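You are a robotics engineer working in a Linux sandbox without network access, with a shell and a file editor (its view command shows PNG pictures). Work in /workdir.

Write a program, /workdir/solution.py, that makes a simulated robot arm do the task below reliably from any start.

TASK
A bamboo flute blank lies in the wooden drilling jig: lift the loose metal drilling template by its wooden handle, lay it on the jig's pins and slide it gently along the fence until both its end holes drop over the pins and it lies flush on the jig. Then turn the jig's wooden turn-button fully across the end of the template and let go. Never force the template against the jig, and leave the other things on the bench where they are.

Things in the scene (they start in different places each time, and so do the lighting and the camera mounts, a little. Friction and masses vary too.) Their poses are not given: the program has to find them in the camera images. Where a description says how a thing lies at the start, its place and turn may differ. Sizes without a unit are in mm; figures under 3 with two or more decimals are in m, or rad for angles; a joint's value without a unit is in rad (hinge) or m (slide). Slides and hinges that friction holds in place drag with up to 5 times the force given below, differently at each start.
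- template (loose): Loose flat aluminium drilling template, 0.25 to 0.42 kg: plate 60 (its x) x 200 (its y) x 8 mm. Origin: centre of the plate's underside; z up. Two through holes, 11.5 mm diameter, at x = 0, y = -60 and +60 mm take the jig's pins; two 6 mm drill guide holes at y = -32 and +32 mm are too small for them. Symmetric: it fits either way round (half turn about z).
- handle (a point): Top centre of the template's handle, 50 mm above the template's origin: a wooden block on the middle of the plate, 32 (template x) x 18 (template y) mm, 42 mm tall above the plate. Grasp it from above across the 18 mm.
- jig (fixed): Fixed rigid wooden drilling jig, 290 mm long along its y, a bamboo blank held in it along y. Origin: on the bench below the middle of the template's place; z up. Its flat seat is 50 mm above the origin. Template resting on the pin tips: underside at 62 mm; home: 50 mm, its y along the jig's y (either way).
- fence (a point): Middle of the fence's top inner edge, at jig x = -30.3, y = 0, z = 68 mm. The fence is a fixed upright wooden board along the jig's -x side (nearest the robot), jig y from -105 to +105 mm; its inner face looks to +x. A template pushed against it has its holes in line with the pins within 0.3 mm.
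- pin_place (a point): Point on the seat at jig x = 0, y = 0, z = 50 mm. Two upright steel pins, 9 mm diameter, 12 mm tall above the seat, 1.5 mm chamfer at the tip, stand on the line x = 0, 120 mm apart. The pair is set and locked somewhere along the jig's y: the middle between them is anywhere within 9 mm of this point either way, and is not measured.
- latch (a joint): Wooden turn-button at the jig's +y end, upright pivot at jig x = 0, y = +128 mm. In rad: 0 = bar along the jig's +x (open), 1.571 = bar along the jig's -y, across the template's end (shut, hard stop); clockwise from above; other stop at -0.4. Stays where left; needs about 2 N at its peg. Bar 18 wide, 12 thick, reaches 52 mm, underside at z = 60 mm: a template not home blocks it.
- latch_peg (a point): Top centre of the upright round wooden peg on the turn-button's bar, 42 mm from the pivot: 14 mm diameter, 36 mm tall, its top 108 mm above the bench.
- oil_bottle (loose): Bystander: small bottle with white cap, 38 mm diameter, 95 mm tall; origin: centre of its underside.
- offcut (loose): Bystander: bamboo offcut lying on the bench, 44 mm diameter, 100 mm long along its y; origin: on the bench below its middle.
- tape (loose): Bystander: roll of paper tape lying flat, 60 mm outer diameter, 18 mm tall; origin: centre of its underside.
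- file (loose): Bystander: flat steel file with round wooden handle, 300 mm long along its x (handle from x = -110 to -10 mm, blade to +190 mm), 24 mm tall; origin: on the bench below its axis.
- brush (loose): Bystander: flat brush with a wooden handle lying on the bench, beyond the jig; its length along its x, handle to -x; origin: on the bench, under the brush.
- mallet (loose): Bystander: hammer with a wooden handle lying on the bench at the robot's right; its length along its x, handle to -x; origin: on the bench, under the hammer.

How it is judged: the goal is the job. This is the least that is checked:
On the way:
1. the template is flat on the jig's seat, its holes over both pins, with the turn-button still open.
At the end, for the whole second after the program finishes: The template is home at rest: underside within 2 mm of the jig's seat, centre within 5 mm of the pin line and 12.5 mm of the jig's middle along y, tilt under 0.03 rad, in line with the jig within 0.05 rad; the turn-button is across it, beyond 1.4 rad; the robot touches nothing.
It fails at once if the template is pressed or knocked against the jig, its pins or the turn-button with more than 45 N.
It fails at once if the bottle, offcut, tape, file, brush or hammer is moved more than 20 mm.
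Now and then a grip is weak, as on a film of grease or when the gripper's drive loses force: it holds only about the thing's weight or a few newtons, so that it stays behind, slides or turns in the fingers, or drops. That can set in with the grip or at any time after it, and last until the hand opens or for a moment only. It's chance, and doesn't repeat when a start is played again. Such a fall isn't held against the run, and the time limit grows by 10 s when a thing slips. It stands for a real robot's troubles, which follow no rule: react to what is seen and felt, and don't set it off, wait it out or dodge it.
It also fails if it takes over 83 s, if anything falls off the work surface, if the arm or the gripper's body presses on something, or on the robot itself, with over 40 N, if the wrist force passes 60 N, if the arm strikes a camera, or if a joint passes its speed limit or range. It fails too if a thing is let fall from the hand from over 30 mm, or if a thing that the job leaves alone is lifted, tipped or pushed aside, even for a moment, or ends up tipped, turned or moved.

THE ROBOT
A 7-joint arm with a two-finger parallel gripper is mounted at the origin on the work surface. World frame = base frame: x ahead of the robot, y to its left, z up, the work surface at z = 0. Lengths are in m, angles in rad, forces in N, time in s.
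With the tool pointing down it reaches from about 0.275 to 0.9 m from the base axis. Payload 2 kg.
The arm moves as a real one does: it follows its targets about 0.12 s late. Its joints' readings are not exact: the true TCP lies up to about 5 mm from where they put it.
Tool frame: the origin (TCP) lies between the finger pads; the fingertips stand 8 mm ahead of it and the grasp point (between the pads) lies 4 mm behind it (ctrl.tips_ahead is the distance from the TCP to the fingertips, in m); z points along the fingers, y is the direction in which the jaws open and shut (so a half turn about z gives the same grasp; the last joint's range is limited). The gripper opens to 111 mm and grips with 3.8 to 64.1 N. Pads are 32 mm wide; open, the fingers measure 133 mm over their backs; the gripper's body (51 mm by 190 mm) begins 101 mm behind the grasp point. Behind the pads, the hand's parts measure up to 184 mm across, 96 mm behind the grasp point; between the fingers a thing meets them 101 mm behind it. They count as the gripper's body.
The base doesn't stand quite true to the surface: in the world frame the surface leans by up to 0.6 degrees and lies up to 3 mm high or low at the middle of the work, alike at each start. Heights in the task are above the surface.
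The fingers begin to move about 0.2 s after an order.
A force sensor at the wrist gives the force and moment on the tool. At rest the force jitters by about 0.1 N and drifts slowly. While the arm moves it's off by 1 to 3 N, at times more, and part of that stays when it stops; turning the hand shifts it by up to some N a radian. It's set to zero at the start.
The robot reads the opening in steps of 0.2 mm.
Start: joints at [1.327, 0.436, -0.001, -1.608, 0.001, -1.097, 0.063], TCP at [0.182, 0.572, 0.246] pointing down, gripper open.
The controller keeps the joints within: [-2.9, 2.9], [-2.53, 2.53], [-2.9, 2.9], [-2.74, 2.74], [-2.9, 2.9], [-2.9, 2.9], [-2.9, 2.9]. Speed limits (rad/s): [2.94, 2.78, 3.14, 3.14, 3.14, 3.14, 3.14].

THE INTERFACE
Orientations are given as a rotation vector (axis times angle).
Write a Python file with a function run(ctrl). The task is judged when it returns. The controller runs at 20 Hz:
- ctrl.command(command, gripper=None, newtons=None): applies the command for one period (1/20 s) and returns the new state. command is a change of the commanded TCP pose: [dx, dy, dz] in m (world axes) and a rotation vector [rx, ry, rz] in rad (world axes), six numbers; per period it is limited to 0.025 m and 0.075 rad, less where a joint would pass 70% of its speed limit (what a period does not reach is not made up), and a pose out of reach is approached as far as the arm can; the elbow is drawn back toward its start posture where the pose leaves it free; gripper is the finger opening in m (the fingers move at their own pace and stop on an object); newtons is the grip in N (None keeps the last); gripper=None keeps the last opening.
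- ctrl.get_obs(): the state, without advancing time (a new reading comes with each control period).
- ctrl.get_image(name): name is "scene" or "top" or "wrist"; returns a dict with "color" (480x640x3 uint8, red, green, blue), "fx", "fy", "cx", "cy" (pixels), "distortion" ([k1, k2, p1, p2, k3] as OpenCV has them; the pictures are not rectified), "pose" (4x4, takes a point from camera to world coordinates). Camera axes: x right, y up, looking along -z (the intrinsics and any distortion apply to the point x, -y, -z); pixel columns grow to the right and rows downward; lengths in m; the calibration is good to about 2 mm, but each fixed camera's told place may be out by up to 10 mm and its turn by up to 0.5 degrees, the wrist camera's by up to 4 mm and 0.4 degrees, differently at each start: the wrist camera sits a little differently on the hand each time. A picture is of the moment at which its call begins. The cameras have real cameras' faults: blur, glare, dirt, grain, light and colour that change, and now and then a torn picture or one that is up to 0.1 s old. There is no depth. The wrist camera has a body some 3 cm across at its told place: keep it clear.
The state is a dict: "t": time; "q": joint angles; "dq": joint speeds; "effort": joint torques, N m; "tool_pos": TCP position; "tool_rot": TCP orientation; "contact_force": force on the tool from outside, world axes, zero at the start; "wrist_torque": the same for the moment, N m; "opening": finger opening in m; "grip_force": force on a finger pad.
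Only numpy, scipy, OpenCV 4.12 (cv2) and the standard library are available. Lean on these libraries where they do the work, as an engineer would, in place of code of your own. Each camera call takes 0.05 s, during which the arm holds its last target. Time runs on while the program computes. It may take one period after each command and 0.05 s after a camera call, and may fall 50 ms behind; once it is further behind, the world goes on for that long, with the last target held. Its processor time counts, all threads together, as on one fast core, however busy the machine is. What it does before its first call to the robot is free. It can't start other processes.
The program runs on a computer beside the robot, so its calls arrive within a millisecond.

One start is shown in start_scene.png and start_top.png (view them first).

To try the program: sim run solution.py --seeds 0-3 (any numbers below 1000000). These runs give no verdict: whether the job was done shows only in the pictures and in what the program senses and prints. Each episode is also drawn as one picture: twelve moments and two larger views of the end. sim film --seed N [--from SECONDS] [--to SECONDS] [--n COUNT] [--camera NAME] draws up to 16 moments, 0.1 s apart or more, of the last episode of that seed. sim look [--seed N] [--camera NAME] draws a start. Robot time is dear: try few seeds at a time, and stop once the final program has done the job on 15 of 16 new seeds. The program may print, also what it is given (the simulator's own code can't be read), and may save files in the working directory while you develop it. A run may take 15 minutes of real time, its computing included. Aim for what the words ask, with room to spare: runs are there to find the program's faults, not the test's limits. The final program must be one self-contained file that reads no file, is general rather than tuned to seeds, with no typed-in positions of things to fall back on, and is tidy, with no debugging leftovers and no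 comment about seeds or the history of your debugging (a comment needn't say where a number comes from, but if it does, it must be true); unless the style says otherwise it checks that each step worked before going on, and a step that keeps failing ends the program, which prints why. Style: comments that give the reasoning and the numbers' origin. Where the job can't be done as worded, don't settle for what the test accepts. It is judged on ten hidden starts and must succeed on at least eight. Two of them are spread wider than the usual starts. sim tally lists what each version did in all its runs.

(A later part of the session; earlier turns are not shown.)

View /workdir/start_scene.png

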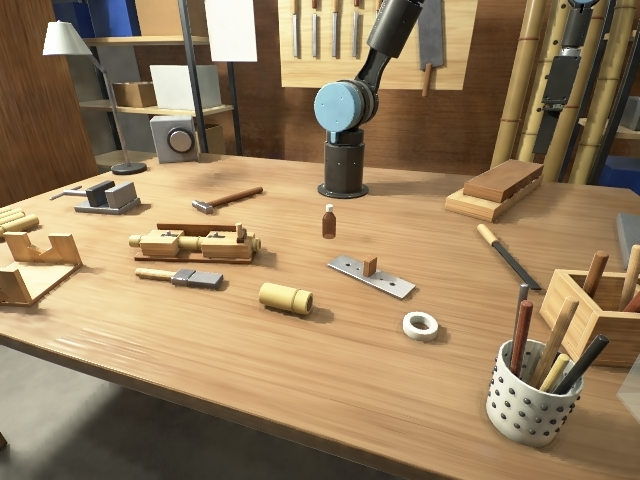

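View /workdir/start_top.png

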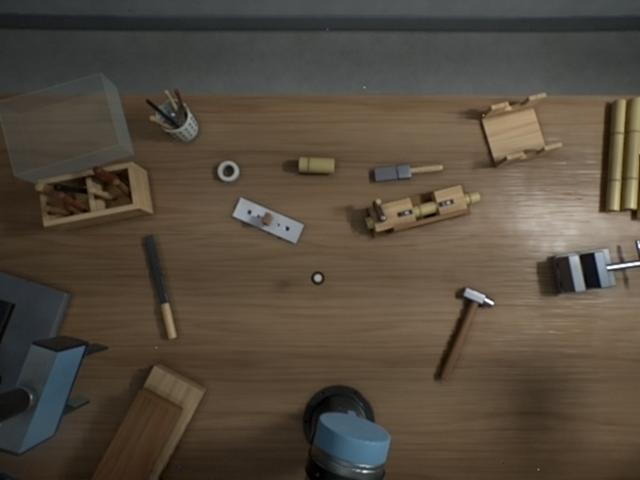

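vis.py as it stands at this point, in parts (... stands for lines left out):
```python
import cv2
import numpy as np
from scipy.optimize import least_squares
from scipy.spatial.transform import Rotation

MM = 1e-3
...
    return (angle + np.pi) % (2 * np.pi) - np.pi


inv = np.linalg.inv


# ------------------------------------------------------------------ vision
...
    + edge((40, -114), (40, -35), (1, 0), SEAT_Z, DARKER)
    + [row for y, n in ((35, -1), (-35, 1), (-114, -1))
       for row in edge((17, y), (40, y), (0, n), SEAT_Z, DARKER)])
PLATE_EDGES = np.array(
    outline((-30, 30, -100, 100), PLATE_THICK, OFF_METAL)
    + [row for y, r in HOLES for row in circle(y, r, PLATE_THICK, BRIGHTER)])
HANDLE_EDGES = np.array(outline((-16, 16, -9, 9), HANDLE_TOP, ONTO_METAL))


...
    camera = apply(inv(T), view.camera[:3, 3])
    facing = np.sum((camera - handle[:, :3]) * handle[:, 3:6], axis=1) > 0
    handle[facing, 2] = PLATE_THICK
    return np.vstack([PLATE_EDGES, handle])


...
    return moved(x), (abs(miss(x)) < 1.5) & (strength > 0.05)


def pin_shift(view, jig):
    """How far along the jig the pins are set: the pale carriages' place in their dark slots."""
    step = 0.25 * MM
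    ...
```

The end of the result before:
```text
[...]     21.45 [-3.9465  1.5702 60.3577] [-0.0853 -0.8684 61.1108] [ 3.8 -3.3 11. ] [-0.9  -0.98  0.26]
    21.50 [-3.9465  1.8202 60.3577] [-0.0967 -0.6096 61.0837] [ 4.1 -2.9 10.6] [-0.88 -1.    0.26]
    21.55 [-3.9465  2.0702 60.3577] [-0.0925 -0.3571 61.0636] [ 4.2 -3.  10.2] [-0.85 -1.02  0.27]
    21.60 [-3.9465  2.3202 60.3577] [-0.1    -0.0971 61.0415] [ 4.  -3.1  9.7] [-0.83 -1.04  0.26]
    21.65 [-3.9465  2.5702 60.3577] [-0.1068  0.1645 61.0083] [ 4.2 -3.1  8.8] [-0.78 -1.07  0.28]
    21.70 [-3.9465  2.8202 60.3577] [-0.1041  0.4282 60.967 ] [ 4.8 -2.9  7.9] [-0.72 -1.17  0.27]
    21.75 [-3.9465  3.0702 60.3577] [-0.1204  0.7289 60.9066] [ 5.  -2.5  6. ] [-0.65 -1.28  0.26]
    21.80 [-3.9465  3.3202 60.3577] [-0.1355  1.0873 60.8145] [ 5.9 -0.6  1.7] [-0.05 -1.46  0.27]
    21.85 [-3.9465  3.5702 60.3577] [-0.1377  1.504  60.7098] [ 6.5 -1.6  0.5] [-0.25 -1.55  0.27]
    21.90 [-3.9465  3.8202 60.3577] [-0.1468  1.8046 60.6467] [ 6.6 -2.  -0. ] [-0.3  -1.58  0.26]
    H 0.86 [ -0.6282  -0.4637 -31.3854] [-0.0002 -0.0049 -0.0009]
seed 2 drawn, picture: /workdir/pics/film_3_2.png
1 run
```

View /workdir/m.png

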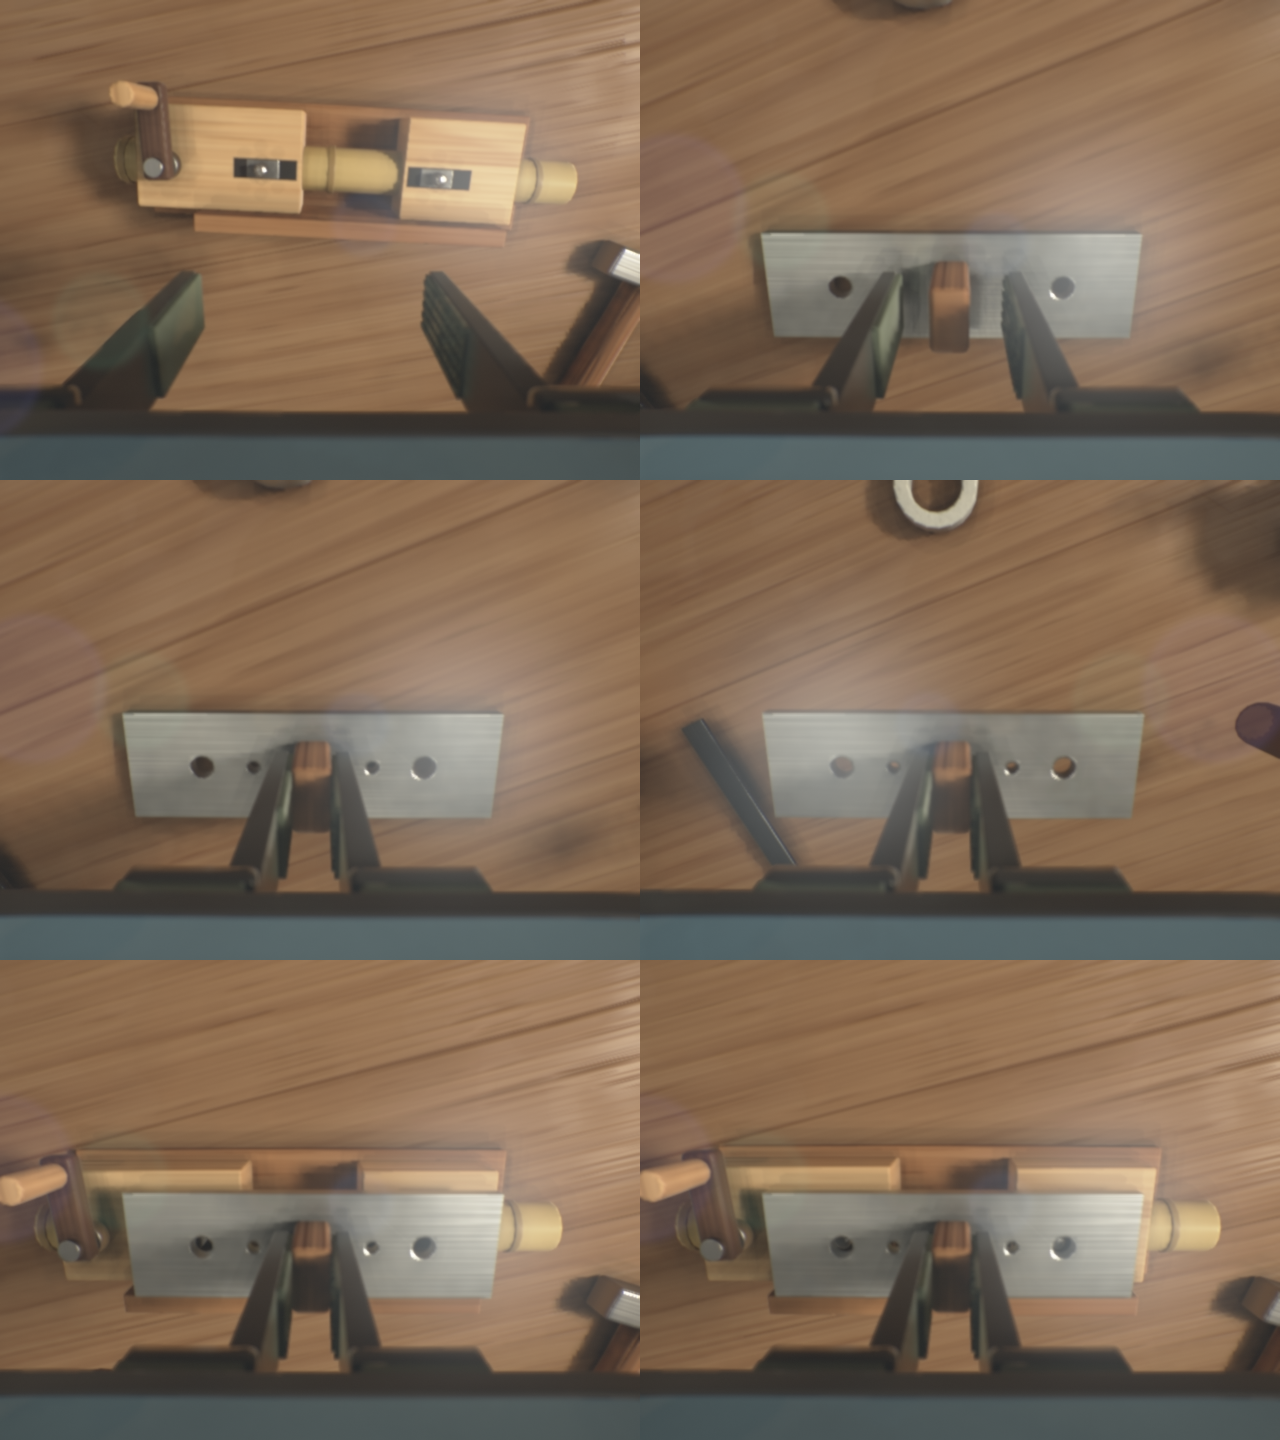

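```bash
cd /workdir; cat > ctl.py <<'E'


def covered_side(view, T):
    """If something dark (the file's blade) lies over the plate's rim, the direction in the
    template's frame that draws the plate out from under it; otherwise None. A shadow
    darkens the rim as well, but leaves the step from metal to wood beside it."""
    rim = PLATE_RIM[:, :3]
    inside, outside = view.at(apply(T, [rim - 3 * MM * PLATE_RIM[:, 3:6],
                                        rim + 3 * MM * PLATE_RIM[:, 3:6]]))
    dark = inside[:, 0] < np.median(inside[:, 0]) - 0.45
    grey_beyond = outside[:, 1] > (np.median(inside[:, 1]) + np.median(outside[:, 1])) / 2
    covered = dark & grey_beyond & (abs(rim[:, 1]) > 50 * MM)   # fingers hide the middle
    if covered.sum() < 3:
        return None
    away = -rim[covered].mean(axis=0) * [1, 1, 0]
    return away / np.linalg.norm(away)


# ------------------------------------------------------------------ motion
PERIOD = 0.05
# The "hand" frame is the tool's turned over, so that a level pose points the fingers down.
TURN_OVER = pose([0, 0, 0], Rotation.from_euler("x", np.pi))
BUMP_FORCE = 18     # N; far above the sensor's 3 N error, far below the 40 N limit


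class Setback(Exception):
    """A step did not work."""


class Arm:
    def __init__(self, ctrl):
        self.ctrl = ctrl
        self.state = ctrl.get_obs()
        self.target = self.hand

    @property
    def hand(self):
        return pose(self.state["tool_pos"], Rotation.from_rotvec(self.state["tool_rot"])) @ TURN_OVER

    @property
    def force(self):
        return np.array(self.state["contact_force"])

    def view(self, camera="wrist"):
        image = self.ctrl.get_image(camera)
        self.state = self.ctrl.get_obs()
        return View(image)

    def step(self, target, **grip):
        shift, turn = difference(self.target, target)
        self.state = self.ctrl.command(np.r_[shift, turn], **grip)
        self.target = target

    def nudge(self, shift):
        self.step(pose(shift) @ self.target)

    def wait(self, seconds, **grip):
        for _ in range(round(seconds / PERIOD)):
            self.step(self.target, **grip)

    def mean_force(self):
        """The force at rest, averaged over 0.2 s."""
        readings = []
        for _ in range(4):
            self.step(self.target)
            readings.append(self.force)
        return np.mean(readings, axis=0)

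    def move(self, goal, speed=0.4, settle=0.3, watch=None, **grip):
        """Move straight to `goal` with a smooth start and stop. The peak rates (`speed`,
        1.1 rad/s) stay inside the controller's limits per period, so no command is clipped
        and `target` stays true. `watch` is called each period and may raise a Setback."""
        start, force = self.target, self.force
        shift, turn = difference(start, goal)
        distance, angle = np.linalg.norm(shift), np.linalg.norm(turn)
        seconds = max(1.5 * distance / speed, 1.5 * angle / 1.1,
                      np.sqrt(6 * distance / 1.0), np.sqrt(6 * angle / 4.0), PERIOD)
        count = int(np.ceil(seconds / PERIOD))
        path = []
        for i in range(1, count + round(settle / PERIOD) + 1):
            u = min(i / count, 1)
            u = u * u * (3 - 2 * u)
            path.append(pose(start[:3, 3] + u * shift,
                             Rotation.from_rotvec(u * turn) * Rotation.from_matrix(start[:3, :3])))
            self.step(path[-1], **grip)
            if np.linalg.norm(self.force) > max(BUMP_FORCE, np.linalg.norm(force) + 8):
                for earlier in path[-2:-8:-1]:      # retrace the 0.12 s of lag and a little more
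                    self.step(earlier)
                self.wait(0.2)
                raise Setback("bumped into something")
            if watch:
                watch()

    def rise_to(self, z, **options):
        goal = self.target.copy()
        goal[2, 3] = max(z, goal[2, 3])
        self.move(goal, **options)

    def open(self, width):
        """Open the fingers and wait until they are there."""
        for _ in range(30):
            self.step(self.target, gripper=width)
            if self.state["opening"] > width - 3 * MM:
                return
        raise Setback("the fingers do not open")


# --------------------------------------------------------------------- job
HOVER_Z = 150 * MM      # TCP height for looking and travelling; the peg, at 108 mm, is tallest
CARRY_Z = 120 * MM      # height of the carried template's underside: 12 mm over the peg
GRASP_Z = 30 * MM       # TCP over the template's origin: fingertips 14 mm above the plate
GRASP_OPENING = 50 * MM  # 16 mm each side of the handle, for camera errors of up to 6 mm
GRIP_FORCE = 45         # N; some ten times the template's weight
ATTEMPTS = 5


class Job:
    def __init__(self, ctrl):
        self.arm = Arm(ctrl)
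        self.parked = self.arm.target       # the start pose hides nothing from the top camera
        self.jig = self.home = self.held = None

    def say(self, text):
        print(f"{self.arm.state['t']:5.1f} s  {text}")

    # -- finding things
    def survey(self, sketch, yaws):
        """Likely places of a thing, from the top camera, anywhere in front of the robot."""
        return sketch.search(self.arm.view("top"), flat(0.55, 0), 0.45, np.radians(yaws), 4 * MM)

    def view_jig(self, jig):
        """The camera sits 82 mm ahead of the TCP: from here it sees seat and turn-button
        nearly from above and clear of the fingers."""
        self.arm.rise_to(HOVER_Z - 10 * MM, settle=0)
        self.arm.move(level(jig) @ flat(-60 * MM, 35 * MM, HOVER_Z), gripper=GRASP_OPENING)
        return self.arm.view()

    def find_jig(self, candidates):
        for _, guess in candidates:
            for _ in range(2):
                view = self.view_jig(guess)
                yaws = yaw_of(guess) + np.radians(np.arange(-8, 8.1, 1.5))
                _, rough = JIG_SKETCH.search(view, guess, 35 * MM, yaws, 1.5 * MM)[0]
                # The bench leans by 0.01 rad at most, so the seat's tilt is held near zero.
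                jig, agree = fit_edges(view, rough, JIG_EDGES, tilt_spread=0.003)
                if agree.mean() > 0.65:
                    self.jig = jig
                    shift = pin_shift(view, jig)
                    self.home = jig @ flat(0, shift, SEAT_Z)
                    self.say(f"jig found; pins set {shift / MM:+.1f} mm along it")
                    return view
        raise Setback("the jig was not found")

    def facing_ahead(self, template):
        """Of the template's two equal poses, the one needing less turn to lie in the jig."""
        if abs(wrap(yaw_of(template) - yaw_of(self.jig))) > np.pi / 2:
            return template @ flat(yaw=np.pi)
        return template

    def measure_template(self, guess):
        """Look at the template from close above. Returns its pose and the view, or None."""
        guess = level(self.facing_ahead(guess))
        for _ in range(2):
            above = guess @ flat(-50 * MM)
            above[2, 3] = HOVER_Z + np.clip(guess[2, 3], 0, 60 * MM) / 2
            self.arm.rise_to(HOVER_Z - 10 * MM, settle=0)
            self.arm.move(above, gripper=GRASP_OPENING)
            view = self.arm.view()
            template, quality = locate_template(view, guess)
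            if quality > 0.6:
                return self.facing_ahead(template), view
        return None

    def find_template(self, guesses):
        """Try the guesses; failing that, clear the top camera's view and search afresh."""
        for guess in guesses:
            if found := self.measure_template(guess):
                return found
        self.arm.move(self.parked)
        for _, guess in self.survey(TEMPLATE_SKETCH, np.arange(-90, 90, 6))[:2]:
            if found := self.measure_template(guess):
                return found
        raise Setback("the template was not found lying handle up")

    def find_fallen(self, last_seen):
        """Where the template may have ended up, from a wide view over where it was lost."""
        above = level(last_seen) @ flat(-30 * MM)
        above[2, 3] = 250 * MM
        self.arm.rise_to(above[2, 3], settle=0)
        self.arm.move(above, gripper=0.11)
        view, yaws = self.arm.view(), np.radians(np.arange(-90, 90, 6))
        x, y = last_seen[:2, 3]
        matches = [TEMPLATE_SKETCH.search(view, flat(x, y, z), 0.13, yaws, 3 * MM)[0]
                   for z in (0, 30 * MM, 60 * MM)]
        return max(matches, key=lambda m: m[0])[1]

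    # -- holding the template
    def see_in_hand(self, expected):
        """The template's pose in the hand's frame, or None if it isn't about as expected."""
        for _ in range(2):
            view = self.arm.view()
            guess = self.arm.hand @ expected
            template, agree = fit_edges(view, guess, template_edges(view, guess), tilt_spread=0.1)
            if agree.mean() > 0.55:
                return inv(self.arm.hand) @ template
        return None

    def check_pinch(self):
        """Cheap enough for every period: the handle is between the pads and squeezed."""
        state = self.arm.state
        if abs(state["opening"] - 2 * HANDLE_HALF[1]) > 4 * MM:
            raise Setback("the handle is not between the fingers")

    def check_held(self):
        """By sight, the template has neither slid nor turned since it was gripped."""
        self.check_pinch()
        seen = self.see_in_hand(self.held)
        if seen is None:
            raise Setback("the template has slipped in the fingers")
        shift, turn = difference(self.held, seen)
        if np.linalg.norm(shift) > 3 * MM or np.linalg.norm(turn) > 0.06:
            raise Setback("the template has slipped in the fingers")
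        return seen

    def grasp(self, template):
        if tilt_of(template) > 0.75:
            raise Setback("the template lies too steeply to be picked up")
        # A tilt within the measuring error is taken as none.
        upright = level(template) if tilt_of(template) < 0.05 else template
        self.arm.move(upright @ flat(z=GRASP_Z + 50 * MM), settle=0)
        self.arm.move(upright @ flat(z=GRASP_Z), speed=0.1, settle=0.1)
        for _ in range(30):
            self.arm.step(self.arm.target, gripper=0, newtons=GRIP_FORCE)
            if self.arm.state["grip_force"] > 0.8 * GRIP_FORCE:
                break
        self.arm.wait(0.15)
        self.check_pinch()
        seen = self.see_in_hand(inv(self.arm.hand) @ upright)
        if seen is None:
            raise Setback("the template is not seen in the hand")
        self.held = seen

    def lift(self, away):
        """Lift a little, and further only if the template came along."""
        arm = self.arm
        if away is not None:
            self.say("drawing the template out from under something")
            arm.move(arm.target @ pose(away * 40 * MM), speed=0.05)
        rest = arm.target
        try:
            arm.move(pose([0, 0, 15 * MM]) @ rest, settle=0.2)
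            self.check_held()
        except Setback:
            arm.move(pose([0, 0, 3 * MM]) @ rest, speed=0.04)
            raise

    def carry(self):
        arm = self.arm
        over_pins = self.home @ flat(*LAY_OFFSET)
        height = self.jig[2, 3] + CARRY_Z - self.held[2, 3]
        arm.rise_to(height, settle=0, watch=self.check_pinch)
        goal = self.hand_for(over_pins)
        goal[2, 3] = height
        arm.move(goal, speed=0.3, settle=0.15, watch=self.check_pinch)
        arm.move(self.hand_for(over_pins @ flat(z=PIN_TIP_Z - SEAT_Z + 9 * MM)), speed=0.1,
                 watch=self.check_pinch)
        self.held = self.check_held()

    def hand_for(self, template):
        """The hand's pose that puts the held template at `template`. The handle was gripped
        square, so the small tilt seen in the hand is measuring error and is left out."""
        return level(template) @ inv(level(self.held))

    # -- seating the template
    def seat(self):
        """Lay the template on the pin tips, bring it to the fence, slide it along the fence
        until it drops, and follow it down. Forces and places are in the frame of `home`."""
        arm, axes = self.arm, level(self.home)[:3, :3]
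        pin_height = PIN_TIP_Z - SEAT_Z
        arm.move(self.hand_for(self.home @ flat(*LAY_OFFSET, pin_height + 4 * MM)), settle=0.15)
        zero = arm.mean_force()

        def feel(what, seconds):
            """Yield the force and the template's place each period, within safe limits."""
            for _ in range(round(seconds / PERIOD)):
                force = (arm.force - zero) @ axes
                if np.linalg.norm(force) > 25:
                    arm.nudge([0, 0, 2 * MM])
                    raise Setback(f"too much force while {what}")
                self.check_pinch()
                yield force, (inv(self.home) @ arm.hand @ self.held)[:3, 3]
            raise Setback(f"no result from {what}")

        def go(x, y, z):
            """Move for one period at a velocity given in mm/s."""
            arm.nudge(axes @ [x, y, z] * MM * PERIOD)

        def press(force):
            """Vertical speed that keeps PRESS_FORCE. The arm is stiff downward (13 N/mm,
            measured) and 0.12 s late, so the gain is low in contact, higher out of it."""
            return np.interp(force[2], [0.7, 2, PRESS_FORCE, 24], [-5, -1, 0, 6])

        for force, place in feel("laying the template on the pins", 4):
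            if force[2] > 2:
                break
            if place[2] < pin_height - 5 * MM:
                break
            go(0, 0, -5)
        tips = place[2]
        self.say(f"on the pins, {tips / MM:.1f} mm over the seat")
        if abs(tips - pin_height) > 4.5 * MM:
            raise Setback("the template did not come to rest on the pin tips")

        for force, place in feel("pushing the template to the fence", 4):
            if force[0] > FENCE_FORCE and place[0] < 2 * MM:
                break
            go(-6, 0, press(force))
        self.say(f"at the fence, {place[0] / MM:+.1f} mm from where it was seen")

        # Sliding pauses whenever the support falls away, so the holes aren't overrun, and
        # fades out against a 7 N resistance. The pins' chamfers are 1.5 mm deep: 3 mm down
        # the pins are in the holes.
        for force, place in feel("sliding the template along the fence", 8):
            if place[2] < tips - 3 * MM:
                break
            if place[1] > 6 * MM:
                raise Setback("the holes did not drop over the pins")
            slide = 5 * np.clip(force[2] - 1, 0, 2) / 2 * np.clip((7 + force[1]) / 3, -1, 1)
            go(1.2 * (force[0] - FENCE_FORCE), slide, press(force))
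        self.say(f"dropping over the pins, {place[1] / MM:+.1f} mm from where they were seen")

        # Give way sideways; slow down for the last 3 mm.
        for force, place in feel("lowering the template onto the seat", 5):
            if force[2] > PRESS_FORCE and place[2] < tips - pin_height + 2.5 * MM:
                break
            near = place[2] < tips - pin_height + 3 * MM
            speed = np.interp(force[2], [3, 10, 24], [-5 if near else -10, 0, 6])
            go(1.2 * force[0], 1.2 * force[1], speed)
        self.say(f"seated, {(tips - place[2]) / MM:.1f} mm below the pin tips")
        arm.nudge([0, 0, 0.3 * MM])
        self.check_held()

    def release(self):
        """Let go and draw the fingers back along their own direction, clear of the handle."""
        self.arm.open(GRASP_OPENING)
        self.arm.move(self.arm.target @ flat(z=45 * MM), settle=0)

    def is_home(self, view):
        """A template still on a pin is 12 mm high or tilted by 0.07 rad; these bounds lie
        between that and the measuring error."""
        template, agree = fit_edges(view, self.home, template_edges(view, self.home), 0.1)
        offset = inv(self.home) @ template
        self.say(f"template off home by {np.round(offset[:3, 3] / MM, 1)} mm, "
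                 f"tilt {tilt_of(offset):.3f} rad, fit {agree.mean():.2f}")
        return (agree.mean() > 0.6 and np.all(abs(offset[:3, 3]) < np.array([3, 3, 4]) * MM)
                and tilt_of(offset) < 0.05)

    def place_template(self, guesses):
        for _ in range(ATTEMPTS):
            template, view = self.find_template(guesses)
            if self.is_home_pose(template):
                return
            self.held = None
            try:
                self.grasp(template)
                self.lift(covered_side(view, template) if template[2, 3] < 10 * MM else None)
                self.carry()
                self.seat()
            except Setback as setback:
                self.say(f"{setback}; trying again")
                guesses = [self.recover(template)]
                continue
            self.release()
            if self.is_home(self.view_jig(self.jig)):
                return
            guesses = [self.home]
        raise Setback(f"the template is not home after {ATTEMPTS} attempts")

    def is_home_pose(self, template):
        offset = inv(self.home) @ template
        return np.all(abs(offset[:3, 3]) < np.array([3, 3, 4]) * MM) and tilt_of(offset) < 0.05

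    def recover(self, template):
        """Get the hand free without letting anything fall. Returns where to look next."""
        arm = self.arm
        arm.wait(0.2)
        if self.held is None:
            self.release()
            return template
        if arm.state["opening"] > HANDLE_HALF[1]:
            self.set_down()
        last_seen = arm.hand @ self.held
        self.release()
        return self.find_fallen(last_seen)

    def set_down(self):
        """Lower the hand until something else bears the template (2.5 N at the least)."""
        arm = self.arm
        for _ in range(200):
            if arm.force[2] > 1.5 or arm.hand[2, 3] < self.jig[2, 3] + GRASP_Z - 3 * MM:
                return
            arm.nudge([0, 0, -0.6 * MM])

    # -- the turn-button
    def turn_latch(self, start, end):
        """Straddle the peg and push it round with one pad, which is wide enough (32 mm) to
        forgive errors along the bar. A shutting turn ends on feeling the hard stop."""
        arm, jig = self.arm, level(self.jig)
        sense = np.sign(end - start)
        opening = 36 * MM
        gap = opening / 2 - PEG_RADIUS
        height = PEG_TOP - 14 * MM      # fingertips 22 mm down the peg, 14 mm over the bar

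        def at(angle, side=0.0, z=height):
            return latch_frame(jig, angle) @ flat(PEG_ARM, -sense * side, z)

        arm.move(at(start, z=HOVER_Z - 15 * MM), settle=0.1, gripper=opening)
        arm.move(at(start), speed=0.08, settle=0.15)
        zero = arm.mean_force()
        arm.move(at(start, gap - 4 * MM), settle=0)
        angle, pushes, path = start, [], []
        # The arm yields some millimetres under the push and the camera may be 6 mm out, so
        # the command may have to run well past the stop.
        limit = end + 0.55 if end == LATCH_SHUT else end
        while sense * (limit - angle) > 0:
            closing = end == LATCH_SHUT and angle > end - 0.2
            angle += sense * (0.35 if closing else min(0.9, 0.3 + 0.05 * len(path))) * PERIOD
            path.append(at(angle, min(gap, gap - 4 * MM + len(path) * 0.4 * MM)))
            arm.step(path[-1])
            push = sense * (arm.force - zero) @ path[-1][:3, 1]
            drag = np.median(pushes[-15:]) if pushes else 2
            if push > 22 or np.linalg.norm(arm.force - zero) > 28 or closing and push > max(drag, 2) + 6:
                break
            if not closing:
                pushes.append(push)
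        self.say(f"turn-button pushed with {push:.1f} N (drag {drag:.1f} N) {angle:.2f}")
        # Back off until the peg stands midway between the fingers, then rise.
        reached = inv(latch_frame(jig, 0)) @ arm.hand @ flat(0, sense * gap)
        angle = -np.arctan2(reached[1, 3], reached[0, 3])
        arm.move(at(angle, 3 * MM), settle=0.1)
        arm.rise_to(HOVER_Z - 10 * MM, settle=0)

    def read_latch(self, view):
        angle, score = latch_angle(view, self.jig)
        self.say(f"turn-button at {angle:.2f} rad {score:.2f}")
        return angle

    def clear_latch(self, view):
        """Open the turn-button further if its bar hangs over the template's place."""
        for _ in range(3):
            angle = self.read_latch(view)
            corner = inv(latch_frame(self.jig, angle)) @ self.home @ flat(*PLATE_HALF)
            if corner[1, 3] < -BAR_HALF - 2 * MM:
                return
            self.turn_latch(angle, -0.1)
            view = self.view_jig(self.jig)
        raise Setback("the turn-button stays in the template's way")

    def shut_latch(self):
        angle = self.read_latch(self.view_jig(self.jig))
        for _ in range(3):
            try:
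                self.turn_latch(angle, LATCH_SHUT)
            except Setback as setback:
                self.say(f"{setback}; trying again")
            view = self.view_jig(self.jig)
            angle = self.read_latch(view)
            if angle > LATCH_SHUT - 0.08:
                if not self.is_home(view):
                    raise Setback("the turn-button is shut but the template is not seen home")
                return
        raise Setback("the turn-button does not shut")

    def run(self):
        jigs = self.survey(JIG_SKETCH, np.arange(-72, 73, 4))
        templates = self.survey(TEMPLATE_SKETCH, np.arange(-90, 90, 6))
        self.clear_latch(self.find_jig(jigs))
        self.place_template([templates[0][1]])
        self.shut_latch()
        self.say("done")


# Laid 3.5 mm off the fence and 7 mm short of the pins, away from the turn-button: clear of
# the fence and outside the 2.75 mm within which a hole catches on its pin's chamfer.
LAY_OFFSET = (3.5 * MM, -7 * MM)
PRESS_FORCE = 4.0   # N on the pins, about the template's own weight
FENCE_FORCE = 2.5   # N; over the friction on the pin tips (1 N, measured)


def run(ctrl):
    job = Job(ctrl)
    try:
        job.run()
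    except Setback as setback:
        job.say(f"giving up: {setback}")
E
python3 - <<'E'
s=open('vis.py').read()
s=s.replace('''inv = np.linalg.inv
''','''def level(T):
    """The same place and heading without the tilt."""
    return flat(*T[:3, 3], yaw_of(T))


def difference(A, B):
    """Shift and rotation vector that take pose A to pose B."""
    return B[:3, 3] - A[:3, 3], Rotation.from_matrix(B[:3, :3] @ A[:3, :3].T).as_rotvec()
''').replace("import numpy as np\n","import numpy as np\nfrom numpy.linalg import inv\n")
s=s.replace('''PLATE_EDGES = np.array(
    outline((-30, 30, -100, 100), PLATE_THICK, OFF_METAL)
    + [row for y, r in HOLES for row in circle(y, r, PLATE_THICK, BRIGHTER)])
''','''PLATE_RIM = np.array(outline((-30, 30, -100, 100), PLATE_THICK, OFF_METAL))
HOLE_EDGES = np.array([row for y, r in HOLES for row in circle(y, r, PLATE_THICK, OFF_METAL)])
''').replace("[PLATE_EDGES, handle]","[PLATE_RIM, HOLE_EDGES, handle]").replace("circle(y, r, PLATE_THICK, OFF_METAL)","circle(y, r, PLATE_THICK, ONTO_METAL)")
s=s.replace('''def pin_shift(''','''def locate_template(view, guess):
    """The template's pose near `guess` and the share of its edges that agree. A fallen
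    template may lie at another height or lean on something, so if the plain fit is not
    convincing it is repeated from other heights and tilts."""
    yaws = yaw_of(guess) + np.radians(np.arange(-12, 12.1, 2))
    x, y, z = guess[:3, 3]
    matches = [TEMPLATE_SKETCH.search(view, flat(x, y, height), 40 * MM, yaws, 2 * MM)[0]
               for height in (z, z + 25 * MM, max(z - 25 * MM, 0))]
    rough = max(matches, key=lambda m: m[0])[1]
    best, quality = rough, 0
    for tilt in ((0, 0), (0.35, 0), (-0.35, 0), (0, 0.45), (0, -0.45)):
        T = rough @ pose([0, 0, 0], Rotation.from_rotvec([*tilt, 0]))
        for reaches in ((14, 8), (5, 3, 3)):    # twice, as the handle's outline follows the pose
            T, agree = fit_edges(view, T, template_edges(view, T), 0.3, reaches)
        if agree.mean() > quality:
            best, quality = T, agree.mean()
        if quality > 0.85:
            break
    return best, quality


def pin_shift(''')
open('vis.py','w').write(s)
E
cat vis.py ctl.py > solution.py
cat > harness.py <<'E'

import pickle, os
_run = run
class Rec:
    def __init__(s,c): s.c=c; s.L=[]; s.IM=[]; s.tips_ahead=c.tips_ahead; s.hook=None
    def get_obs(s): return s.c.get_obs()
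    def command(s,cmd,**k):
        if s.hook: k=s.hook(s,k)
        o=s.c.command(cmd,**k); s.L.append((np.array(cmd),k,o)); return o
    def get_image(s,n):
        im=s.c.get_image(n); d=dict(im); d['name']=n; d['obs']=s.c.get_obs(); s.IM.append(d); return im
def run(ctrl):
    r=Rec(ctrl); r.hook=globals().get('HOOK')
    try: _run(r)
    finally:
        n=int(r.IM[0]['color'].sum())%1000000
        print('log',n); pickle.dump((r.L,r.IM),open(f'/workdir/d/run_{n}.pkl','wb'))
E
cat solution.py harness.py > dev.py; sim run dev.py --seeds 0-1
```

```text
seed 0: ran (31.27 s, 0.33 s of it while the program computed)
  peaks (forces smoothed over 0.04 s; joint_speed as a share of its limit): {'wrist_N': 24.35, 'joint_speed': 0.33}
  printed:
      3.7 s  jig found; pins set +5.5 mm along it
      3.7 s  turn-button at 0.03 rad 0.45
     14.2 s  on the pins, 12.0 mm over the seat
     15.0 s  at the fence, +0.2 mm from where it was seen
     16.8 s  dropping over the pins, -1.0 mm from where they were seen
     18.0 s  seated, 12.0 mm below the pin tips
     20.4 s  template off home by [ 0.6 -0.3  0.9] mm, tilt 0.015 rad, fit 0.93
     20.8 s  turn-button at 0.04 rad 0.42
     26.1 s  turn-button pushed with 14.6 N (drag 7.7 N) 1.78
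     29.9 s  turn-button at 1.56 rad 0.64
     29.9 s  template off home by [ 0.7 -0.1  1. ] mm, tilt 0.016 rad, fit 0.95
     29.9 s  done
    log 235318
seed 1: ran (30.83 s, 0.33 s of it while the program computed)
  peaks (forces smoothed over 0.04 s; joint_speed as a share of its limit): {'wrist_N': 18.06, 'joint_speed': 0.35}
  printed:
      3.1 s  jig found; pins set -3.2 mm along it
      3.1 s  turn-button at -0.17 rad 0.52
     12.9 s  on the pins, 12.0 mm over the seat
     13.8 s  at the fence, -0.4 mm from where it was seen
     16.1 s  dropping over the pins, -0.5 mm from where they were seen
     17.3 s  seated, 12.1 mm below the pin tips
     19.7 s  template off home by [1.  0.  1.1] mm, tilt 0.016 rad, fit 0.83
     20.2 s  turn-button at -0.17 rad 0.46
     25.7 s  turn-button pushed with 13.5 N (drag 6.2 N) 1.78
     29.5 s  turn-button at 1.54 rad 0.70
     29.5 s  template off home by [1.1 0.2 1.5] mm, tilt 0.019 rad, fit 0.87
     29.5 s  done
    log 570468
seed 0 drawn, picture: /workdir/pics/film_5_0.png
seed 1 drawn, picture: /workdir/pics/film_5_1.png
2 run
```

View /workdir/pics/film_5_0.png

```bash
cd /workdir; cat > lg.py <<'E'
import pickle,sys,numpy as np
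np.set_printoptions(precision=1,suppress=True,linewidth=200)
L,IM=pickle.load(open(f'd/run_{sys.argv[1]}.pkl','rb'))
a,b=float(sys.argv[2]),float(sys.argv[3]);st=int(sys.argv[4]) if len(sys.argv)>4 else 1
for c,k,o in L[::st]:
    if a<=o['t']<=b: print('%.2f'%o['t'],(c[:3]*1e3).round(2).tolist(),o['tool_pos']*1e3,o['contact_force'],o['wrist_torque'].round(2).tolist(),'%.1f %.1f'%(o['opening']*1e3,o['grip_force']))
E
python3 lg.py 235318 13.9 19 2; python3 lg.py 235318 23 27.5 2; python3 -c "
import pickle,numpy as np
for n in (235318,570468):
  L,IM=pickle.load(open(f'd/run_{n}.pkl','rb'));print(sorted([(round(np.linalg.norm(o['contact_force']),1),round(o['t'],2)) for c,k,o in L])[-8:])"
```

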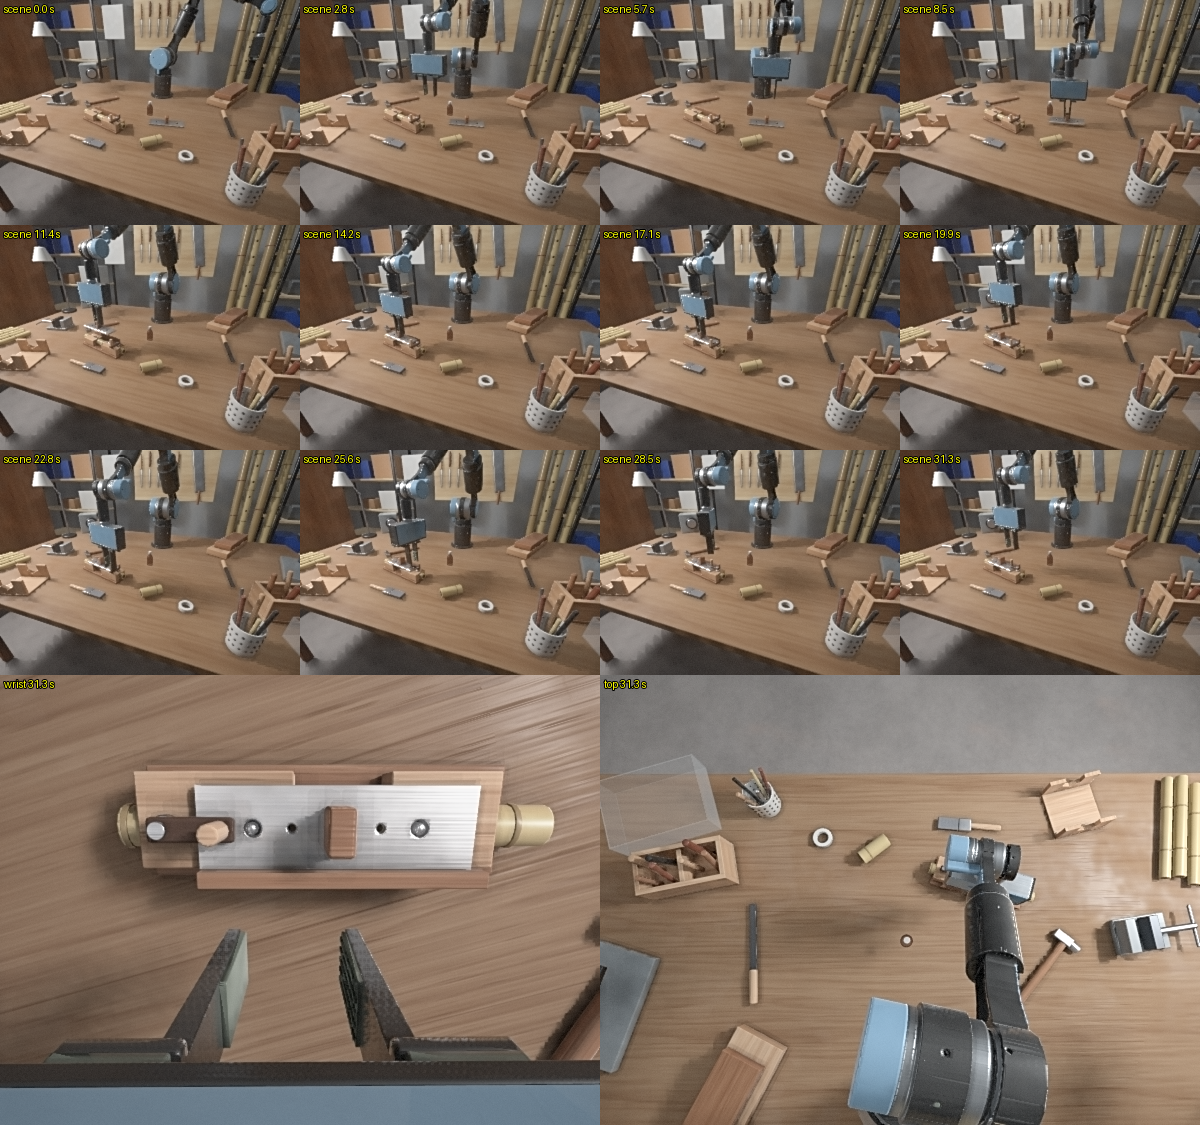

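```text
13.97 [0.0, 0.0, -0.25] [ 580.3 -224.6   95.2] [ 0.  -0.7 -2.6] [-0.03, -0.01, -0.0] 17.9 45.0
14.07 [0.0, 0.0, -0.25] [ 580.3 -224.7   94.8] [ 0.5 -0.6 -3. ] [-0.04, 0.0, -0.01] 17.9 45.0
14.18 [0.0, 0.0, -0.25] [ 580.4 -224.7   94.6] [-0.1  0.3  0.5] [-0.01, 0.15, -0.04] 17.9 45.0
14.28 [-0.29, 0.09, 0.02] [ 580.5 -224.7   94.5] [-0.3  0.8  5.8] [0.04, 0.3, -0.05] 17.9 45.0
14.38 [-0.29, 0.09, 0.15] [ 580.5 -224.8   94.3] [-0.6  1.8 14.1] [0.31, 0.37, -0.05] 17.9 45.0
14.47 [-0.29, 0.09, 0.17] [ 580.4 -224.7   94.4] [ 0.6  0.9 10.2] [0.09, 0.07, -0.07] 17.9 45.0
14.57 [-0.29, 0.09, 0.1] [ 580.3 -224.7   94.5] [ 1.7 -0.4  6. ] [-0.22, -0.24, -0.03] 17.9 45.0
14.68 [-0.29, 0.09, 0.06] [ 579.5 -224.7   94.5] [ 1.8 -0.7  4.5] [-0.29, -0.23, -0.01] 17.9 45.0
14.78 [-0.29, 0.09, 0.06] [ 578.6 -224.5   94.5] [ 2.  -1.1  5. ] [-0.37, -0.26, -0.01] 17.9 45.0
14.88 [-0.29, 0.09, 0.06] [ 577.4 -224.1   94.5] [ 1.7 -1.4  4.4] [-0.41, -0.21, -0.01] 17.9 45.0
14.97 [-0.29, 0.09, 0.04] [ 576.8 -223.8   94.5] [ 2.6 -1.8  2. ] [-0.57, -0.46, 0.19] 17.9 45.0
15.07 [0.12, 0.23, -0.0] [ 576.7 -223.8   94.5] [ 4.4 -3.2  0. ] [-0.85, -0.94, 0.18] 17.9 45.0
15.18 [0.17, 0.06, -0.07] [ 576.7 -223.7   94.6] [ 5.1 -4.  -1.5] [-0.94, -1.19, 0.24] 17.9 45.0
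15.28 [0.17, 0.12, -0.04] [ 576.8 -223.3   94.6] [ 3.9 -3.6 -0.3] [-0.85, -0.79, 0.23] 17.9 45.0
15.38 [0.15, 0.22, -0.02] [ 576.9 -223.1   94.5] [ 4.1 -4.   0.3] [-0.99, -0.86, 0.26] 17.9 45.0
15.47 [0.19, 0.2, -0.01] [ 577.  -222.8   94.5] [ 4.4 -4.4  0.7] [-1.12, -0.96, 0.29] 17.9 45.0
15.57 [0.18, 0.21, 0.01] [ 577.1 -222.5   94.5] [ 4.1 -4.8  2.6] [-1.16, -0.91, 0.29] 17.9 45.0
15.68 [0.2, 0.2, 0.03] [ 577.2 -222.2   94.4] [ 4.4 -4.9  3.5] [-1.18, -0.89, 0.3] 17.9 45.0
15.78 [0.19, 0.2, 0.04] [ 577.3 -221.9   94.4] [ 3.9 -4.4  2.8] [-1.11, -0.83, 0.32] 17.9 45.0
15.88 [0.17, 0.21, 0.02] [ 577.5 -221.3   94.4] [ 3.9 -4.2  2.2] [-1.07, -0.83, 0.36] 17.9 45.0
15.97 [0.16, 0.21, -0.0] [ 577.8 -220.7   94.4] [ 3.7 -3.4  0.7] [-1.01, -0.83, 0.38] 17.9 45.0
16.07 [0.16, 0.21, -0.02] [ 578.  -220.1   94.4] [ 3.8 -3.5 -0.1] [-0.9, -0.82, 0.37] 17.9 45.0
16.18 [0.1, 0.06, -0.1] [ 578.3 -219.2   94.3] [ 3.9 -2.8 -2.7] [-0.57, -0.89, 0.37] 17.9 45.0
16.27 [0.06, -0.02, -0.25] [ 578.6 -218.4   94.3] [ 3.3 -2.5 -2.9] [-0.48, -0.74, 0.31] 17.9 45.0
16.38 [0.0, -0.0, -0.25] [ 578.6 -218.2   94. ] [ 2.9 -2.2 -2.5] [-0.38, -0.7, 0.28] 17.9 45.0
16.48 [0.02, -0.01, -0.25] [ 578.7 -218.    93.5] [ 3.1 -1.6 -2.6] [-0.36, -0.65, 0.25] 17.9 45.0
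16.57 [-0.03, 0.01, -0.25] [ 578.8 -217.8   92.9] [ 2.1 -1.3 -2.9] [-0.24, -0.4, 0.15] 17.9 45.0
16.68 [-0.09, 0.03, -0.25] [ 578.9 -217.8   92.4] [ 1.2 -0.7 -2.7] [-0.08, -0.19, 0.06] 17.9 45.0
16.77 [-0.12, 0.04, -0.25] [ 578.9 -218.    91.8] [ 1.3  0.  -2.8] [0.12, -0.24, 0.05] 17.9 45.0
16.88 [0.06, 0.07, -0.5] [ 578.8 -218.    91.3] [ 1.8  0.6 -2.6] [0.27, -0.31, 0.06] 17.9 45.0
16.98 [0.08, 0.09, -0.5] [ 578.8 -218.    90.7] [ 1.5  0.7 -2.5] [0.38, -0.28, 0.04] 17.9 45.0
17.07 [0.04, 0.1, -0.5] [ 578.9 -218.    89.7] [ 1.5  1.2 -2.3] [0.43, -0.25, 0.03] 17.9 45.0
17.18 [0.04, 0.11, -0.5] [ 578.9 -218.    88.5] [ 1.3  1.1 -2.4] [0.42, -0.23, 0.01] 17.9 45.0
17.27 [0.04, 0.09, -0.5] [ 578.9 -218.    87.5] [ 1.3  0.7 -2.7] [0.35, -0.18, 0.01] 17.9 45.0
17.38 [0.01, 0.08, -0.5] [ 578.9 -217.9   86.5] [ 1.   0.2 -2.9] [0.28, -0.12, -0.01] 17.9 45.0
17.48 [0.0, 0.05, -0.5] [ 578.9 -217.9   85.6] [ 0.7  0.1 -3.1] [0.17, -0.07, -0.01] 17.9 45.0
17.57 [-0.01, 0.04, -0.25] [ 579.  -217.9   84.6] [ 0.3 -0.5 -3.4] [0.08, -0.05, -0.01] 17.9 45.0
17.68 [-0.02, 0.01, -0.25] [ 579.  -217.9   84. ] [ 0.2 -0.9 -3.5] [-0.01, -0.01, -0.01] 17.9 45.0
17.77 [-0.04, 0.01, -0.25] [ 579.  -217.8   83.6] [ 0.4 -0.7 -3.3] [-0.04, -0.0, -0.01] 17.9 45.0
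17.88 [-0.01, -0.0, -0.25] [ 579.1 -217.7   83.1] [ 0.3 -0.7 -3.4] [-0.04, 0.0, -0.0] 17.9 45.0
17.98 [-0.02, 0.02, -0.25] [ 579.1 -217.6   82.7] [ 0.1  0.  -0.7] [-0.12, 0.05, -0.03] 17.9 45.0
18.07 [0.0, 0.0, 0.3] [ 579.2 -217.7   82.5] [-0.6  0.8  4.5] [-0.12, 0.28, -0.07] 17.9 45.0
18.23 [0.0, 0.0, 0.0] [ 579.1 -217.7   82.5] [-1.2  0.7  6.7] [-0.08, 0.36, -0.07] 17.9 45.0
18.32 [0.0, 0.0, 0.0] [ 579.1 -217.7   82.5] [-1.8  1.1  8.2] [0.0, 0.5, -0.08] 17.9 45.0
18.43 [0.0, 0.0, 0.0] [ 579.5 -217.6   82.2] [ 0.6 -0.7  0.4] [-0.04, -0.03, -0.01] 35.8 0.0
18.52 [0.0, 0.0, 0.0] [ 579.3 -217.5   82.1] [ 0.5 -0.8  0.4] [-0.03, -0.01, -0.0] 48.2 0.0
18.62 [0.0, 0.0, 2.87] [ 579.3 -217.5   82.1] [ 0.7 -0.8 -0.1] [-0.05, -0.03, -0.01] 49.8 0.0
18.73 [0.0, 0.0, 5.31] [ 577.6 -217.    83.6] [ 0.1 -0.6 -1.1] [-0.04, 0.01, -0.01] 49.9 0.0
18.82 [0.0, 0.0, 6.12] [ 577.2 -216.8   92.1] [ 0.2  0.3 -0.8] [-0.03, 0.0, -0.01] 49.9 0.0
18.93 [0.0, 0.0, 5.31] [ 578.6 -217.3  105.9] [ 1.  -0.8 -0. ] [-0.04, -0.02, -0.01] 49.9 0.0
23.02 [0.0, 0.0, 0.0] [ 654.5 -114.4   93.9] [ 0.7 -0.5  0.2] [-0.02, -0.02, -0.01] 36.0 0.0
23.12 [-0.58, -1.64, 0.0] [ 654.4 -114.5   93.8] [ 0.5 -0.5  0.4] [-0.01, -0.03, -0.01] 36.0 0.0
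23.23 [-0.58, -1.64, 0.0] [ 653.7 -116.    93.8] [0.1 0.2 0.2] [0.01, -0.02, -0.01] 36.0 0.0
23.32 [-0.31, -0.56, 0.0] [ 652.5 -119.6   94. ] [ 0.4 -0.7 -0. ] [-0.05, -0.01, 0.0] 36.0 0.0
23.43 [-0.61, -1.09, -0.0] [ 651.9 -121.7   94.3] [ 0.9 -0.2  0.2] [-0.0, -0.03, -0.0] 36.0 0.0
23.52 [-0.8, -1.23, 0.0] [ 651.1 -122.3   94.4] [ 2.2  6.4 -3.9] [1.38, -0.34, 0.01] 36.0 3.3
23.62 [-1.02, -1.34, 0.0] [ 650.2 -122.4   94.5] [ 3.5  8.2 -6.9] [1.83, -0.54, 0.02] 36.0 4.5
23.73 [-1.28, -1.41, 0.0] [ 648.9 -124.3   94.5] [ 3.8  8.2 -6.3] [1.83, -0.69, 0.02] 36.0 4.6
23.82 [-1.57, -1.43, 0.0] [ 646.9 -127.2   94.5] [ 5.6  8.  -6.6] [1.77, -0.86, 0.02] 36.0 4.7
23.93 [-1.61, -1.11, 0.0] [ 644.3 -130.2   94.6] [ 5.8  7.  -7.8] [1.69, -1.01, 0.01] 36.0 4.7
24.02 [-1.7, -0.96, 0.0] [ 641.4 -132.8   94.6] [ 5.7  7.7 -8.4] [1.6, -1.12, 0.01] 36.0 4.7
24.12 [-1.78, -0.81, 0.0] [ 638.3 -135.    94.6] [ 6.7  6.8 -8.5] [1.52, -1.2, 0.02] 36.0 4.7
24.23 [-1.85, -0.64, 0.0] [ 635.  -136.9   94.6] [ 7.5  5.8 -8. ] [1.41, -1.31, 0.02] 36.0 4.6
24.32 [-1.9, -0.47, 0.0] [ 631.6 -138.4   94.7] [ 7.2  5.3 -7.8] [1.32, -1.39, 0.02] 36.0 4.6
24.43 [-1.93, -0.3, 0.0] [ 628.  -139.7   94.7] [ 7.5  4.7 -8.8] [1.23, -1.45, 0.02] 36.0 4.6
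24.52 [-1.95, -0.13, 0.0] [ 624.4 -140.6   94.7] [ 7.4  4.  -8.3] [1.17, -1.52, 0.03] 36.0 4.6
24.62 [-1.95, 0.05, 0.0] [ 620.7 -141.3   94.6] [ 8.2  4.3 -7. ] [1.13, -1.58, 0.04] 36.0 4.5
24.73 [-1.94, 0.22, 0.0] [ 617.  -141.5   94.5] [ 6.7  4.3 -5.2] [1.13, -1.64, 0.05] 36.0 4.4
24.82 [-1.91, 0.4, 0.0] [ 613.4 -141.5   94.4] [ 8.   4.  -3.9] [1.11, -1.73, 0.06] 36.0 4.3
24.93 [-1.87, 0.57, 0.0] [ 609.9 -141.    94.4] [ 8.3  3.8 -3.3] [1.02, -1.81, 0.07] 36.0 4.3
25.02 [-0.71, 0.28, 0.0] [ 606.3 -140.3   94.5] [ 8.9  2.4 -4.5] [0.84, -1.88, 0.06] 36.0 4.3
25.12 [-0.7, 0.3, 0.0] [ 603.5 -139.7   94.5] [ 8.5  1.4 -4.2] [0.61, -1.88, 0.07] 36.0 4.3
25.23 [-0.69, 0.32, 0.0] [ 602.2 -139.1   94.5] [ 9.1  0.7 -4.6] [0.51, -1.9, 0.06] 36.0 4.2
25.32 [-0.68, 0.35, 0.0] [ 600.8 -138.6   94.5] [ 8.4  1.6 -4.3] [0.58, -1.91, 0.07] 36.0 4.2
25.43 [-0.66, 0.37, 0.0] [ 599.5 -138.    94.5] [ 8.9  1.5 -5.2] [0.59, -1.94, 0.08] 36.0 4.1
25.52 [-0.65, 0.39, 0.0] [ 598.1 -137.4   94.5] [ 9.1  1.  -5.1] [0.53, -1.94, 0.07] 36.0 4.1
25.62 [-0.63, 0.42, 0.0] [ 596.9 -136.8   94.5] [ 8.8  0.5 -5. ] [0.45, -1.96, 0.08] 36.0 4.1
25.73 [-0.62, 0.44, 0.0] [ 595.6 -136.1   94.5] [ 8.4  0.5 -4.9] [0.4, -1.97, 0.07] 36.0 4.1
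25.82 [-0.6, 0.46, 0.0] [ 594.4 -135.4   94.5] [ 8.8  0.1 -5.6] [0.33, -1.98, 0.08] 36.0 4.1
25.93 [-0.59, 0.48, -0.0] [ 593.2 -134.6   94.6] [ 9.8 -0.1 -6. ] [0.27, -2.26, 0.09] 36.0 4.8
26.02 [-0.57, 0.5, 0.0] [ 593.4 -134.    94.6] [12.8 -1.1 -9.5] [0.05, -2.81, 0.09] 36.2 6.1
26.12 [-0.55, 0.52, 0.0] [ 593.6 -133.3   94.7] [ 16.2  -2.6 -12.3] [-0.18, -3.38, 0.12] 36.2 7.4
26.23 [0.82, -0.44, 0.0] [ 593.7 -132.8   94.8] [ 18.   -2.6 -16.3] [-0.16, -3.86, 0.15] 36.2 8.5
26.32 [1.55, -0.83, 0.0] [ 593.8 -132.9   94.7] [ 13.   -3.8 -13.3] [-0.46, -2.8, 0.06] 36.2 6.6
26.43 [1.86, -0.99, 0.0] [ 593.6 -133.7   94.5] [ 8.2 -1.9 -4. ] [-0.04, -1.82, 0.05] 36.2 3.9
26.52 [1.76, -0.94, 0.0] [ 593.4 -134.9   94.3] [ 0.1 -0.3 -0.1] [0.01, -0.09, -0.0] 36.0 0.2
26.62 [1.24, -0.66, 0.0] [ 594.8 -137.6   94. ] [-0.9 -1.3 -0. ] [-0.07, 0.04, -0.01] 36.0 0.0
26.73 [0.3, -0.16, 0.0] [ 597.7 -139.6   93.9] [-0.4 -1.7  0.1] [-0.08, -0.01, -0.01] 36.0 0.0
26.82 [0.0, 0.0, 0.0] [ 599.3 -140.2   93.9] [-0.5 -1.7  0. ] [-0.07, -0.0, -0.01] 36.0 0.0
26.93 [0.0, 0.0, 2.94] [ 599.9 -140.2   94.5] [-0.5 -1.1 -0.2] [-0.06, 0.0, -0.01] 36.0 0.0
27.02 [0.0, 0.0, 5.44] [ 599.1 -139.5   97.4] [-0.2 -1.5 -0.9] [-0.04, 0.01, -0.01] 36.0 0.0
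27.12 [0.0, 0.0, 6.27] [ 598.7 -139.1  106.2] [-0.3 -1.2 -1.1] [-0.04, 0.03, -0.02] 36.0 0.0
27.23 [0.0, 0.0, 5.44] [ 599.8 -139.4  119.5] [-0.4 -1.3 -0.1] [-0.05, 0.01, -0.01] 36.0 0.0
27.32 [0.0, 0.0, 2.94] [ 600.6 -139.6  132.4] [ 0.2 -0.6  0.3] [-0.05, 0.01, -0.01] 36.0 0.0
27.43 [0.0, 0.0, 0.0] [ 601.  -139.7  140.5] [-0.3 -1.1  1. ] [-0.05, 0.01, -0.01] 36.0 0.0
[(np.float64(14.7), 26.38), (np.float64(15.9), 26.02), (np.float64(18.2), 26.07), (np.float64(19.0), 26.32), (np.float64(20.5), 26.12), (np.float64(22.5), 26.18), (np.float64(24.2), 26.27), (np.float64(24.4), 26.23)]
[(np.float64(11.0), 13.12), (np.float64(11.4), 25.57), (np.float64(13.2), 25.62), (np.float64(13.3), 25.87), (np.float64(15.2), 25.67), (np.float64(17.2), 25.72), (np.float64(17.5), 25.82), (np.float64(18.2), 25.77)]
```

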